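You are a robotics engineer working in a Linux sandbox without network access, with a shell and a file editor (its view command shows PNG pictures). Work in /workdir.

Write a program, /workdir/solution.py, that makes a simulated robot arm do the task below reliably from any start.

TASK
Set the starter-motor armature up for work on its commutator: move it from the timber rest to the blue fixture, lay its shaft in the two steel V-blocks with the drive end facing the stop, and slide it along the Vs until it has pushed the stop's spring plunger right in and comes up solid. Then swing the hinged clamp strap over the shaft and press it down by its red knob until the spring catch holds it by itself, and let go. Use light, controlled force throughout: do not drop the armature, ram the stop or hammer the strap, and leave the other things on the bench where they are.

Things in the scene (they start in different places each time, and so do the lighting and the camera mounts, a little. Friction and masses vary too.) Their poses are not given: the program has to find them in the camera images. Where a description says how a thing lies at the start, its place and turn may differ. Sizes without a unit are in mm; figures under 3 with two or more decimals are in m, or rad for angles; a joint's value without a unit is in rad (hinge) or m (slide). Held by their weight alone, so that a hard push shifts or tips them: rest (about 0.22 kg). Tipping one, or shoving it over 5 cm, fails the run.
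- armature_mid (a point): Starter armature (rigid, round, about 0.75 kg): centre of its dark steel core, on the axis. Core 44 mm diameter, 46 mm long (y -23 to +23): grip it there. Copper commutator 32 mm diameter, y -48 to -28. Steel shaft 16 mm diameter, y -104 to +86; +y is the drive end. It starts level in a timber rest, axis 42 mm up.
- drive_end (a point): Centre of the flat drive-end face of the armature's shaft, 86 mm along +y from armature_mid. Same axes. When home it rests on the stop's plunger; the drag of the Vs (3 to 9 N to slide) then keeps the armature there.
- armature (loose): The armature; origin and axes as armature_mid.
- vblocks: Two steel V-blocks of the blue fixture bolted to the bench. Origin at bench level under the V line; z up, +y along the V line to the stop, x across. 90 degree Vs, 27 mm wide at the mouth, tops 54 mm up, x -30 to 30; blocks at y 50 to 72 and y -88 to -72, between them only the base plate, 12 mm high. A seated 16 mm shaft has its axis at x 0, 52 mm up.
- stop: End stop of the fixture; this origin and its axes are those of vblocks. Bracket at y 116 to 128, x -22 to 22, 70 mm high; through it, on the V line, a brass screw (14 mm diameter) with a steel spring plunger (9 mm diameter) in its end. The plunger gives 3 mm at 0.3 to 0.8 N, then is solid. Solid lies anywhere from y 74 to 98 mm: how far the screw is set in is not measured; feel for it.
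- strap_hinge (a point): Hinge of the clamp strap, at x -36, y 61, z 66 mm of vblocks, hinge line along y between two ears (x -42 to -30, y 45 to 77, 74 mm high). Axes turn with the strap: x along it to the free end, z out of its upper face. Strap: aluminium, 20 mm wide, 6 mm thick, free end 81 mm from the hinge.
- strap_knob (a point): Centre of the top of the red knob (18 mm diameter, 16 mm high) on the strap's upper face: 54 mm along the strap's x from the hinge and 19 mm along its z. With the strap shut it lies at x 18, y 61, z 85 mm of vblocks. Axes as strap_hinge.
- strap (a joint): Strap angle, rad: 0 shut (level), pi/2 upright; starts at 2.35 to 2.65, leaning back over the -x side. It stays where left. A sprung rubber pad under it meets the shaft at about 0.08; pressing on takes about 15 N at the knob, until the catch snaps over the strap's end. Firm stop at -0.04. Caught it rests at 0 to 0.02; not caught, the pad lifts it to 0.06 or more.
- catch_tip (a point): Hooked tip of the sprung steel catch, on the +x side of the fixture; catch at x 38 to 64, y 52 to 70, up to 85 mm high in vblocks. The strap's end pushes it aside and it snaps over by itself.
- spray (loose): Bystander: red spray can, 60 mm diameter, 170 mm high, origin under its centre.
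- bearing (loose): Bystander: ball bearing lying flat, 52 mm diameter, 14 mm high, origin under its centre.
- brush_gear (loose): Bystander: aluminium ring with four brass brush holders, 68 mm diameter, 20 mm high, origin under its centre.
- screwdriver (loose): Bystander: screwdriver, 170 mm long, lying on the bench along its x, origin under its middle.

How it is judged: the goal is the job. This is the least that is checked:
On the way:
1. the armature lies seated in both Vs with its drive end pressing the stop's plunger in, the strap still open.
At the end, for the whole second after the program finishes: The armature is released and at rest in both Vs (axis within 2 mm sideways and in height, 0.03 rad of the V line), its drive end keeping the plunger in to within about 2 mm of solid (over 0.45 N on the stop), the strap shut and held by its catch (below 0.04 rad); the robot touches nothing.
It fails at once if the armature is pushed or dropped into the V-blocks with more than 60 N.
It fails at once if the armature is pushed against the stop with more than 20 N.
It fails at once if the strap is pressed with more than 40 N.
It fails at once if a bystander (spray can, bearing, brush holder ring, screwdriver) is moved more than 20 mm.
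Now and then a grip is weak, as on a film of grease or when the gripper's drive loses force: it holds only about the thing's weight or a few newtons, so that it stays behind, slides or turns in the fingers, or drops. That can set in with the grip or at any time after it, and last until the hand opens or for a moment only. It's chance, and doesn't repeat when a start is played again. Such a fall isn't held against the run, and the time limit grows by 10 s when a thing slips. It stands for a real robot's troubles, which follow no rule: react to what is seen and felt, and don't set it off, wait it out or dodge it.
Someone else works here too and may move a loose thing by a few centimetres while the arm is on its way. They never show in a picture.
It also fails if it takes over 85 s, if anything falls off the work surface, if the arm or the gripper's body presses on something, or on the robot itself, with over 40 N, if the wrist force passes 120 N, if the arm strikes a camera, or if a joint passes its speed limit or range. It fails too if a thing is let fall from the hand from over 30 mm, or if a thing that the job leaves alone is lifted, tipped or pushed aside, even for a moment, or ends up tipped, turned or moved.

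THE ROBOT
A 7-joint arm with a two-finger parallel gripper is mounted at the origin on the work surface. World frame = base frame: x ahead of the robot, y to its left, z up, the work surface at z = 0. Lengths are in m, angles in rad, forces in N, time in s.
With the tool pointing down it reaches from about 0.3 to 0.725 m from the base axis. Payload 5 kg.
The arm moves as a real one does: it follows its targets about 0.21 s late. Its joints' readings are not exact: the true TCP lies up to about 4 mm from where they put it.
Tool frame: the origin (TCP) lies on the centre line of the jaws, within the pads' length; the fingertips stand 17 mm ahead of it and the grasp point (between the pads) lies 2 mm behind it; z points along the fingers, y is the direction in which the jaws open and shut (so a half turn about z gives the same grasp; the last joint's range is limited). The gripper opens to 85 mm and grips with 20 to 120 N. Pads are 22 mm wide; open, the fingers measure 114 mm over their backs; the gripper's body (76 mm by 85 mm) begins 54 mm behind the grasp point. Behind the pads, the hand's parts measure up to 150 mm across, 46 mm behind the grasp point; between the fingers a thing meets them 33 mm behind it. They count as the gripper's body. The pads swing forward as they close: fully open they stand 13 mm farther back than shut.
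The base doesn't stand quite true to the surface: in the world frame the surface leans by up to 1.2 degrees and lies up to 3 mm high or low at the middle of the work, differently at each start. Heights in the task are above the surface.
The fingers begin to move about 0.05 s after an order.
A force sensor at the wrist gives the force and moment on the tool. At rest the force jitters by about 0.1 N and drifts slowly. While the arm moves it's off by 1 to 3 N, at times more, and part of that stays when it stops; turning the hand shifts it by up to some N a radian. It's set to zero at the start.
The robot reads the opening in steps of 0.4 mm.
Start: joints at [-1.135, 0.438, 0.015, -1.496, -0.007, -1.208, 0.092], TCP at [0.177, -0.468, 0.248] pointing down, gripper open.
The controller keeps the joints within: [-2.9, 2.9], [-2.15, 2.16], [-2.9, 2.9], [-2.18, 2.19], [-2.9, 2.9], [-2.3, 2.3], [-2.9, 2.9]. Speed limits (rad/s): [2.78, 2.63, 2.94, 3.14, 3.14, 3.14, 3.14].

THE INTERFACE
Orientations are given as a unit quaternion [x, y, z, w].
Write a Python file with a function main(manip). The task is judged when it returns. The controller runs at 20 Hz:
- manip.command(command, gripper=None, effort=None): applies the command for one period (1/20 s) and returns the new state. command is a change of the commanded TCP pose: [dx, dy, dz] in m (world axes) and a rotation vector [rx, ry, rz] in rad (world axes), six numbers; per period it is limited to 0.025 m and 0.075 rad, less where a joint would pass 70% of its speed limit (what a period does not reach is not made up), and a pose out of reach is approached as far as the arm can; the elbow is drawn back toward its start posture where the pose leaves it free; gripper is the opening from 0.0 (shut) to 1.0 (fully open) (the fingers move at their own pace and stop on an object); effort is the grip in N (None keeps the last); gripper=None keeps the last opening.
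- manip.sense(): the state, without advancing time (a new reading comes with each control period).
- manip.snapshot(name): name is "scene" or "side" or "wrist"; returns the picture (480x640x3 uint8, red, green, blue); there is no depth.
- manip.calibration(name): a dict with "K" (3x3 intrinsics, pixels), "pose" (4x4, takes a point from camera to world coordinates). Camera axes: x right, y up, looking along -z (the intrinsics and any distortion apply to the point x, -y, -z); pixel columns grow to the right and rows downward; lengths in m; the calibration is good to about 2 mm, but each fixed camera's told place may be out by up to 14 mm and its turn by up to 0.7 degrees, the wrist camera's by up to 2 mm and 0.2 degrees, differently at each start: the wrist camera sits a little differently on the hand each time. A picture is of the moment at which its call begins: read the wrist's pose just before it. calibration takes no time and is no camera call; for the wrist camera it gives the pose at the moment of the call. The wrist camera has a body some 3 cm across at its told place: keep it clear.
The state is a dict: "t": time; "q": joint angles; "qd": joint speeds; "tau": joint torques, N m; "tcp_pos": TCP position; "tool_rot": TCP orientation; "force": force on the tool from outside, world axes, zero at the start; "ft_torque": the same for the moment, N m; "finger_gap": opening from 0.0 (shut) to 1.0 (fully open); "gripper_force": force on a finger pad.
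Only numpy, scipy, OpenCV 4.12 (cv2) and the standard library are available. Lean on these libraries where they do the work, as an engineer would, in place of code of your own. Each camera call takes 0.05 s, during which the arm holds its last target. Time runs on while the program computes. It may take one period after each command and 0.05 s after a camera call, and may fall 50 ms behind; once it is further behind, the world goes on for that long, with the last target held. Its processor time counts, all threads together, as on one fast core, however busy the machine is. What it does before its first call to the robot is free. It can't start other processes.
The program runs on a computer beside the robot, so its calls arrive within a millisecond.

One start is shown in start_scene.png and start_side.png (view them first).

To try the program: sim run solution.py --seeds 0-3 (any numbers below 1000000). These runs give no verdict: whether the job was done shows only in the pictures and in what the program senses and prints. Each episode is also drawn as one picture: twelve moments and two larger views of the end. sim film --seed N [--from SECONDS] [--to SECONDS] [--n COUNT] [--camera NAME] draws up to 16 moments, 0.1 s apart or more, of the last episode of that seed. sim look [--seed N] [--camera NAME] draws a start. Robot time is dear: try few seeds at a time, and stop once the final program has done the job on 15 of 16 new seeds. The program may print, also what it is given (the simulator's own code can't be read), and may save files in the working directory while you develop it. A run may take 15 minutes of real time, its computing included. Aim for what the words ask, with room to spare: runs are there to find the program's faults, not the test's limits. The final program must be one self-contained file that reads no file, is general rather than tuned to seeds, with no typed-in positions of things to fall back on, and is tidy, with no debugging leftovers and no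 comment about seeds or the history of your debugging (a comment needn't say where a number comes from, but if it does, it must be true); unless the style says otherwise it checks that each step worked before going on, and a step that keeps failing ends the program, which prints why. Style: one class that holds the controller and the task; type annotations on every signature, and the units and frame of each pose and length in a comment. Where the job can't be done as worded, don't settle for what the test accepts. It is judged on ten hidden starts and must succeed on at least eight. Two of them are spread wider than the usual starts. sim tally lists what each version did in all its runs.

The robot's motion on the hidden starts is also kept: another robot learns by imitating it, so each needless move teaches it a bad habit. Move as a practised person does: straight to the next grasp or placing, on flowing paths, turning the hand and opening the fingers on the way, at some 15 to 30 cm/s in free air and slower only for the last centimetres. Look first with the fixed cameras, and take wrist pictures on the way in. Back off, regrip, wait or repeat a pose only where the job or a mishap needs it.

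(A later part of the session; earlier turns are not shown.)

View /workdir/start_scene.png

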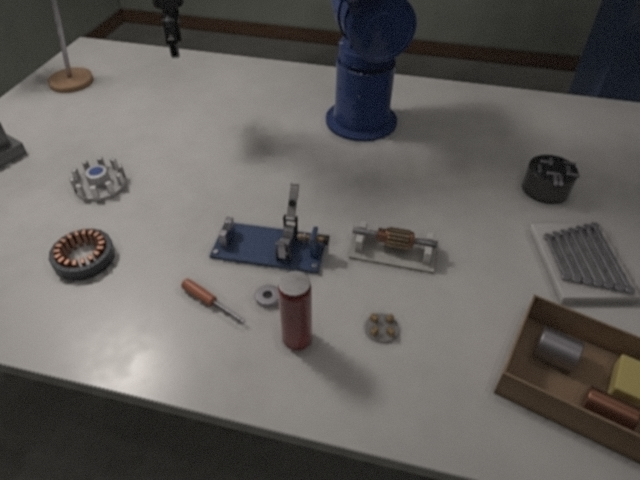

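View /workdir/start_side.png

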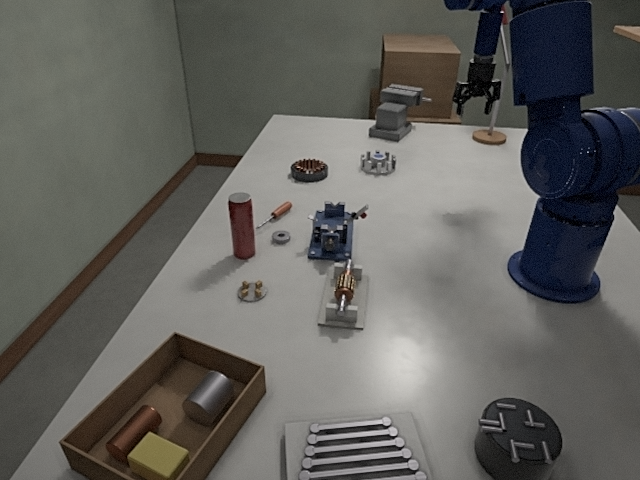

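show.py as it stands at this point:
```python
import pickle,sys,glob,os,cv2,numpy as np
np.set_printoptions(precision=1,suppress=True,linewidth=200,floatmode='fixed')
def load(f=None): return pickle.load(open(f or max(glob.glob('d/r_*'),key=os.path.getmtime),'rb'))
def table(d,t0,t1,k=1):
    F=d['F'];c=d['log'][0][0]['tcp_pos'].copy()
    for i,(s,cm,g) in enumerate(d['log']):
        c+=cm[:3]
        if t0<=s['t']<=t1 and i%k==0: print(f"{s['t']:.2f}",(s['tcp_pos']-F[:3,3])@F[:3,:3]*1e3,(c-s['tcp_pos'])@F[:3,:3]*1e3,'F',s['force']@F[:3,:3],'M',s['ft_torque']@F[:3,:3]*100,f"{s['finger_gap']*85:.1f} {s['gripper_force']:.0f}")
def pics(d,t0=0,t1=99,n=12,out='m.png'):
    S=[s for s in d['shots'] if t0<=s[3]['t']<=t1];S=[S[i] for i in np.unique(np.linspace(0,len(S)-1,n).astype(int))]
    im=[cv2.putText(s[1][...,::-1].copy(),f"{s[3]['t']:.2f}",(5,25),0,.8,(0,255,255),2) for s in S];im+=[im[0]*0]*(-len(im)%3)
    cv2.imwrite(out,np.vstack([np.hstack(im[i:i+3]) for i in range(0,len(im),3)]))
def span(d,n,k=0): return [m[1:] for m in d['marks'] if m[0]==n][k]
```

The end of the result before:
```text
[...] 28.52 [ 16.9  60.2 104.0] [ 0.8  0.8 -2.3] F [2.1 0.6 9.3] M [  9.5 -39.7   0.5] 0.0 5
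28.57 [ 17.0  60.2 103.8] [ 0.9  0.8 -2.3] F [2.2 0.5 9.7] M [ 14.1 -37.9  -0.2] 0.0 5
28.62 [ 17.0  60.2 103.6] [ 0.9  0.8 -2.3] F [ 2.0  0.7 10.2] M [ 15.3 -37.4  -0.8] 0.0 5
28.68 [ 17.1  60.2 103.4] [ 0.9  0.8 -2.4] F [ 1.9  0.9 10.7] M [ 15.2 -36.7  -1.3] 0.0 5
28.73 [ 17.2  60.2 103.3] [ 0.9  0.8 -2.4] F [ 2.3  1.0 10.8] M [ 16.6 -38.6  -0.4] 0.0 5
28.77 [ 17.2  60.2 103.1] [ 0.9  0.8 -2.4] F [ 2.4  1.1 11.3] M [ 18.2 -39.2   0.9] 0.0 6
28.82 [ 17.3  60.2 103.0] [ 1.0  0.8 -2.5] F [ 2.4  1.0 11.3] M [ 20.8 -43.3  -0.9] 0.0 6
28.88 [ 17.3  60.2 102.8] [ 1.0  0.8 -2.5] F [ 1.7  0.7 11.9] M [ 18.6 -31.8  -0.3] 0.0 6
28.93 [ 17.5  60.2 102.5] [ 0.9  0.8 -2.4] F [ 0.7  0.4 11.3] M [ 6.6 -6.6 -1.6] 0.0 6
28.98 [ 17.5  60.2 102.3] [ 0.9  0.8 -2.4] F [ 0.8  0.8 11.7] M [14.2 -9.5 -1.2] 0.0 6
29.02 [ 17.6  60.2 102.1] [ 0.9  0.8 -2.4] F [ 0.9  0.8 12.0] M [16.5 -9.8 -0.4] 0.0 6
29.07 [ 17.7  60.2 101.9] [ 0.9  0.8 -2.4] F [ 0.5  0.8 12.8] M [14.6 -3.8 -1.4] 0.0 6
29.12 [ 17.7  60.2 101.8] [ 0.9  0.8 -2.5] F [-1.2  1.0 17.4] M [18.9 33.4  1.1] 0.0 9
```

```bash
cd /workdir && python3 -c "
from show import *
d=load();table(d,5.4,9.4);print('\n'.join(x for x in d['tr'] if 3.5<float(x.split()[0])<11.5));pics(d,5.4,11.5,12)"
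```

View /workdir/m.png

```text
5.44 [-12.7 -68.2 123.0] [16.9 33.2 -9.3] F [-1.5 -0.6 -6.5] M [ 7.5  0.2 -1.8] 42.9 26
5.49 [ -7.8 -58.7 122.5] [ 13.7  26.9 -12.1] F [-1.0  1.2 -6.5] M [7.0 1.6 1.7] 42.9 26
5.54 [ -3.0 -50.3 121.3] [ 10.2  20.7 -15.8] F [ 0.8  0.4 -5.7] M [10.3 -2.4  1.4] 42.9 26
5.59 [  1.1 -43.3 119.1] [  6.9  15.2 -20.4] F [ 1.4  0.4 -5.7] M [10.7 -7.0 -0.8] 42.9 26
5.69 [  4.2 -34.3 110.6] [  1.4   6.4 -28.3] F [ 1.1  0.7 -5.9] M [ 10.4 -12.3   1.1] 42.9 26
5.74 [  3.3 -32.2 105.1] [  0.5   3.9 -29.5] F [-2.8 -0.0 -6.2] M [-8.2 33.1 -1.0] 42.9 26
5.79 [  5.6 -29.8  99.1] [ -3.0   1.2 -28.9] F [-0.9  0.1  0.0] M [-0.0  0.9  1.0] 46.8 0
5.84 [  7.9 -27.2  92.7] [ -6.1  -1.5 -26.8] F [0.6 0.2 0.4] M [ 4.8 -6.9  1.6] 46.8 0
5.89 [  7.8 -26.0  85.6] [ -6.5  -2.9 -23.2] F [ 0.6  1.5 -0.9] M [ 4.7 -3.6  1.1] 46.8 0
5.99 [  2.6 -28.0  73.0] [ -1.8  -0.9 -15.7] F [-3.4  0.8  2.8] M [11.3 56.8 -1.8] 47.2 2
6.04 [  0.4 -29.0  68.7] [  0.1   0.0 -12.9] F [-6.1 10.6 38.5] M [208.1 131.4 -36.9] 42.5 25
6.09 [  0.4 -29.7  66.1] [0.1 0.7 2.6] F [-18.3   9.5  53.4] M [166.7 391.1 -33.9] 42.5 32
6.14 [  0.4 -30.2  65.0] [0.1 1.1 5.4] F [-15.4   5.5  47.9] M [ 89.9 320.6 -20.8] 42.5 33
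6.19 [  0.3 -30.2  65.1] [0.1 1.1 8.1] F [-8.8  4.1 42.3] M [ 61.2 192.5  -6.8] 42.5 32
6.29 [  0.2 -30.1  65.2] [ 0.2  1.0 16.0] F [-0.5 -0.1 19.8] M [-19.7  22.5   5.8] 42.5 30
6.34 [  0.3 -30.0  65.7] [ 0.2  0.8 21.3] F [ 0.1 -1.5 -6.3] M [-37.3 -13.5   7.2] 42.5 28
6.39 [  0.1 -29.4  67.2] [ 0.2 -0.0 26.8] F [ 1.6  0.2 -7.7] M [  3.8 -21.3  -0.8] 42.5 28
6.44 [ -2.2 -29.2  70.2] [ 2.2 -1.0 30.4] F [ 0.3  0.3 -7.0] M [-0.3  0.5 -1.2] 42.5 28
6.49 [ -4.3 -29.2  75.2] [ 3.5 -2.6 30.5] F [-1.1  0.3 -7.6] M [-1.2 14.4 -0.1] 42.5 28
6.59 [ -2.7 -29.3  89.9] [-1.4 -8.8 21.4] F [-0.4  0.3 -6.0] M [ 3.1  0.4 -0.3] 42.5 28
6.64 [ -1.0 -29.7  97.3] [ -5.9 -13.7  15.3] F [ 1.4  0.3 -5.9] M [ 1.5 -9.8 -1.2] 42.5 28
6.69 [ -0.6 -30.6 103.2] [ -9.6 -19.1   9.7] F [ 0.6  1.3 -5.3] M [ 9.1 -2.6  0.2] 42.5 28
6.74 [ -0.6 -32.8 108.0] [-13.0 -23.4   5.0] F [ 0.2  1.9 -5.5] M [13.4  4.6  0.6] 42.5 28
6.79 [ -0.8 -36.9 111.7] [-16.3 -26.0   1.3] F [ 2.0  1.6 -6.6] M [ 12.7 -18.5   1.0] 42.5 28
6.89 [ -8.2 -49.4 113.9] [-15.9 -26.7  -1.0] F [ 0.2 -0.1 -7.0] M [-2.8 -1.9  1.9] 42.5 28
6.94 [-13.5 -56.2 113.6] [-14.0 -26.6  -0.7] F [-0.2  0.4 -7.0] M [ 0.8 -2.1  0.2] 42.5 28
6.99 [-18.9 -63.0 113.0] [-12.1 -26.4  -0.2] F [-2.2  0.9 -6.4] M [-1.3 14.8 -1.3] 42.5 28
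7.04 [-22.5 -70.0 112.6] [-12.0 -26.1   0.2] F [ 0.0  0.8 -6.9] M [0.5 3.3 0.4] 42.5 28
7.09 [-25.7 -77.2 112.6] [-12.3 -25.5   0.2] F [-0.3  0.3 -6.7] M [-1.8 -1.4  1.3] 42.5 28
7.19 [-32.1 -90.9 113.1] [-12.9 -25.0  -0.4] F [ 0.1 -1.2 -6.3] M [-8.1  2.2 -0.1] 42.5 28
7.24 [-34.8 -96.9 113.4] [-13.6 -25.7  -0.7] F [ 0.2  0.3 -6.3] M [-2.0 -2.2  1.6] 42.5 28
7.29 [ -37.7 -102.9  113.5] [-14.3 -26.4  -0.8] F [ 0.4 -0.1 -5.8] M [ 1.7 -3.0  0.5] 42.5 28
7.34 [ -41.1 -109.2  113.4] [-14.4 -26.7  -0.8] F [-0.1  1.3 -5.5] M [ 1.8 -2.8  2.0] 42.5 28
7.39 [ -44.9 -116.0  113.2] [-14.1 -26.5  -0.7] F [ 0.3  0.2 -6.3] M [ 0.8 -0.6  0.9] 42.5 28
7.49 [ -52.1 -129.9  113.2] [-13.8 -25.9  -0.7] F [-0.3 -0.6 -5.7] M [-7.2  5.1  1.8] 42.5 28
7.54 [ -55.2 -136.2  113.2] [-14.2 -26.3  -0.8] F [ 0.1  0.2 -5.8] M [-0.9 -1.0  1.0] 42.5 28
7.59 [ -58.3 -142.4  113.2] [-14.6 -26.7  -0.8] F [ 0.0  0.8 -6.9] M [ 0.7 -3.2  0.7] 42.5 28
7.64 [ -61.7 -148.9  113.1] [-14.7 -26.8  -0.7] F [-0.1  2.0 -5.8] M [ 1.2 -2.3  1.4] 42.5 28
7.69 [ -65.5 -155.8  113.0] [-14.4 -26.6  -0.6] F [ 0.5  0.5 -6.5] M [ 1.7 -0.3  0.5] 42.5 28
7.79 [ -72.8 -169.7  113.0] [-14.0 -26.0  -0.7] F [-1.1 -0.2 -5.8] M [-6.1  4.6  1.5] 42.5 28
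7.84 [ -76.0 -175.9  113.0] [-14.4 -26.4  -0.7] F [-0.2  1.0 -6.5] M [1.2 1.6 2.0] 42.5 28
7.89 [ -79.1 -182.2  113.0] [-14.7 -26.8  -0.8] F [-0.0  0.5 -5.7] M [ 1.3 -2.9  0.8] 42.5 28
7.94 [ -82.6 -188.8  112.9] [-14.7 -26.8  -0.7] F [ 0.6  0.6 -6.4] M [ 1.4 -0.7  0.6] 42.5 28
7.99 [ -86.3 -195.7  112.8] [-14.5 -26.5  -0.7] F [ 1.0  0.8 -6.2] M [ 0.3 -1.1  0.1] 42.5 28
8.09 [ -93.6 -209.5  112.8] [-13.5 -24.7  -2.0] F [-0.2  0.2 -6.4] M [-9.0  4.7  0.2] 42.5 28
8.14 [ -96.7 -215.7  112.7] [-12.6 -22.8  -3.9] F [ 1.1  0.6 -6.1] M [-0.7  1.3  0.0] 42.5 28
8.19 [ -99.6 -221.6  112.3] [-11.1 -19.5  -6.6] F [ 0.9  0.7 -6.1] M [-1.9  2.2 -0.2] 42.5 28
8.24 [-102.4 -227.5  111.8] [ -9.3 -15.5 -10.6] F [ 0.2  0.4 -6.2] M [-5.1  3.1 -0.6] 42.5 28
8.29 [-104.6 -232.8  111.1] [ -7.6 -11.0 -16.4] F [-0.5 -0.6 -5.5] M [-8.1  6.6  1.9] 42.5 28
8.39 [-107.3 -240.8  108.4] [ -5.2  -3.3 -28.3] F [-1.0 -0.9 -5.2] M [-9.7  6.4  0.4] 42.5 28
8.44 [-108.0 -242.9  104.9] [ -4.5  -1.2 -32.2] F [-0.6 -0.6 -4.4] M [-8.3  4.1  1.2] 42.5 28
8.49 [-108.2 -244.0   99.1] [ -4.3  -0.1 -32.9] F [ 0.7 -0.5 -4.7] M [-8.7 -1.5  0.2] 42.5 28
8.54 [-108.9 -244.1   91.4] [ -3.6   0.1 -30.6] F [ 0.0 -1.0 -5.9] M [-4.3 -3.2  0.3] 42.5 28
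8.59 [-110.2 -243.7   82.7] [ -2.3  -0.2 -26.3] F [-0.1 -0.6 -6.9] M [-0.8 -0.9  0.6] 42.5 28
8.69 [-112.8 -242.7   67.1] [  0.3  -1.2 -17.3] F [ 0.1  0.4 -7.2] M [1.3 4.0 1.2] 42.5 28
8.74 [-113.4 -242.6   61.6] [  0.9  -1.3 -14.1] F [ 0.3  0.0 -6.9] M [1.5 5.8 0.3] 42.5 28
8.79 [-113.2 -242.7   57.3] [  0.7  -1.2 -11.7] F [ 0.1  0.1 -6.3] M [-0.4  1.2 -0.6] 42.5 28
8.84 [-113.7 -242.8   54.6] [  1.2  -1.1 -10.1] F [-9.8  8.0 46.0] M [149.9 192.7 -13.5] 42.5 34
8.89 [-114.0 -243.0   52.7] [0.3 0.1 1.9] F [-14.3  15.4  52.9] M [285.8 290.6 -23.1] 42.5 36
8.94 [-114.1 -243.2   51.7] [0.5 0.4 2.9] F [-12.6   6.1  43.4] M [102.2 240.9  12.2] 42.5 35
8.99 [-113.1 -243.7   51.2] [-0.5  0.9  3.4] F [ 1.6 -0.5  1.2] M [ -4.3 -10.4   0.6] 48.4 0
9.04 [-113.3 -243.6   50.9] [-0.3  0.8  3.7] F [-0.1  0.3  0.3] M [ 0.1  1.9 -0.0] 55.8 0
9.09 [-113.7 -243.5   50.7] [0.1 0.6 5.6] F [0.1 0.2 0.0] M [ 1.7 -0.9 -0.6] 63.2 0
9.14 [-113.9 -243.4   50.6] [0.3 0.5 8.4] F [-0.0  0.0 -0.0] M [-0.1  0.7  0.6] 67.9 0
9.19 [-113.8 -243.4   50.9] [ 0.2  0.6 11.8] F [ 0.0  0.1 -0.3] M [ 0.6 -1.2  0.3] 67.9 0
9.24 [-113.5 -243.6   52.0] [-0.1  0.7 15.2] F [ 0.6 -0.2 -0.5] M [-1.3 -6.1  0.4] 67.9 0
9.29 [-114.4 -243.3   54.3] [ 0.8  0.3 18.7] F [-0.1  0.6 -0.3] M [-0.8  0.8  1.8] 67.9 0
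9.34 [-115.5 -242.9   57.7] [ 1.9 -0.0 22.8] F [ 0.5  0.4 -0.6] M [-0.9  1.1 -0.0] 67.9 0
9.39 [-116.5 -242.6   62.1] [ 2.9 -0.4 27.5] F [-0.4 -0.2 -1.3] M [-0.9 -0.7  0.7] 67.9 0
4.09 follow 0.99 [-0.0  0.0  0.0  0.0 -0.0  0.0]
4.39 follow 0.97 [-0.0  0.0  0.0 -0.0 -0.0  0.0]
4.69 follow 0.97 [ 0.0  0.0  0.0  0.0 -0.0  0.0]
4.99 follow 0.96 [ 0.0 -0.0 -0.0 -0.0 -0.0  0.0]
5.29 follow 0.96 [ 0.0 -0.0 -0.0 -0.0 -0.0  0.0]
5.59 follow 0.94 [ 0.0  0.0 -0.0 -0.0 -0.0 -0.0]
5.59 fix [582.4 136.2  -4.4  -1.4  -0.2 195.3] [ 1.1  1.1  1.6  7.6 10.4  4.8]
5.89 follow 0.10 [ 0.0  0.0 -0.0  0.0 -0.0  0.0]
5.89 fix [582.1 136.0  -4.8  -2.9  -2.0 195.8] [1.0 1.0 1.3 7.0 8.4 3.6]
6.19 follow 0.03 [ 0.0  0.0 -0.0 -0.0 -0.0  0.0]
6.19 fix [582.2 135.8  -5.0  -4.4  -1.9 196.5] [1.0 1.0 1.2 5.5 5.9 3.3]
6.49 follow 0.05 [ 0.0 -0.0 -0.0 -0.0 -0.0 -0.0]
6.49 fix [582.2 135.7  -5.2  -5.4  -1.6 196.8] [1.0 1.0 1.2 4.6 4.9 3.1]
6.79 follow 0.07 [ 0.0 -0.0 -0.0 -0.0 -0.0  0.0]
6.79 fix [582.3 135.9  -5.1  -5.9  -1.9 196.8] [1.0 1.0 1.2 4.4 4.8 3.1]
7.09 follow 0.07 [ 0.0 -0.0 -0.0 -0.0 -0.0  0.0]
7.09 fix [582.6 136.1  -4.9  -5.7  -1.8 197.0] [1.1 1.1 1.3 4.4 4.5 3.4]
7.39 follow 0.08 [ 0.0  0.0 -0.0 -0.0 -0.0  0.0]
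7.69 follow 0.09 [ 0.0 -0.0 -0.0 -0.0 -0.0 -0.0]
7.99 follow 0.07 [ 0.0  0.0 -0.0 -0.0 -0.0 -0.0]
8.29 follow 0.08 [ 0.0  0.0 -0.0 -0.0 -0.0  0.0]
8.59 follow 0.08 [ 0.0  0.0 -0.0 -0.0 -0.0 -0.0]
9.89 arm [ 518.1 -114.5   38.6    0.0    0.0  -34.8] rel [-112.3 -233.4   42.2    5.7    1.9 -231.8]
10.22 arm [ 518.1 -114.4   38.5    0.0    0.0  -33.7] rel [-112.3 -233.2   42.1    5.7    1.9 -230.8]
10.53 arm [ 518.2 -114.4   38.1    0.0    0.0  -38.0] rel [-112.2 -233.2   41.8    5.7    1.9 -235.0]
10.82 arm [ 517.4 -114.7   39.9    0.0    0.0  -32.4] rel [-113.0 -233.4   43.5    5.7    1.9 -229.4]
```

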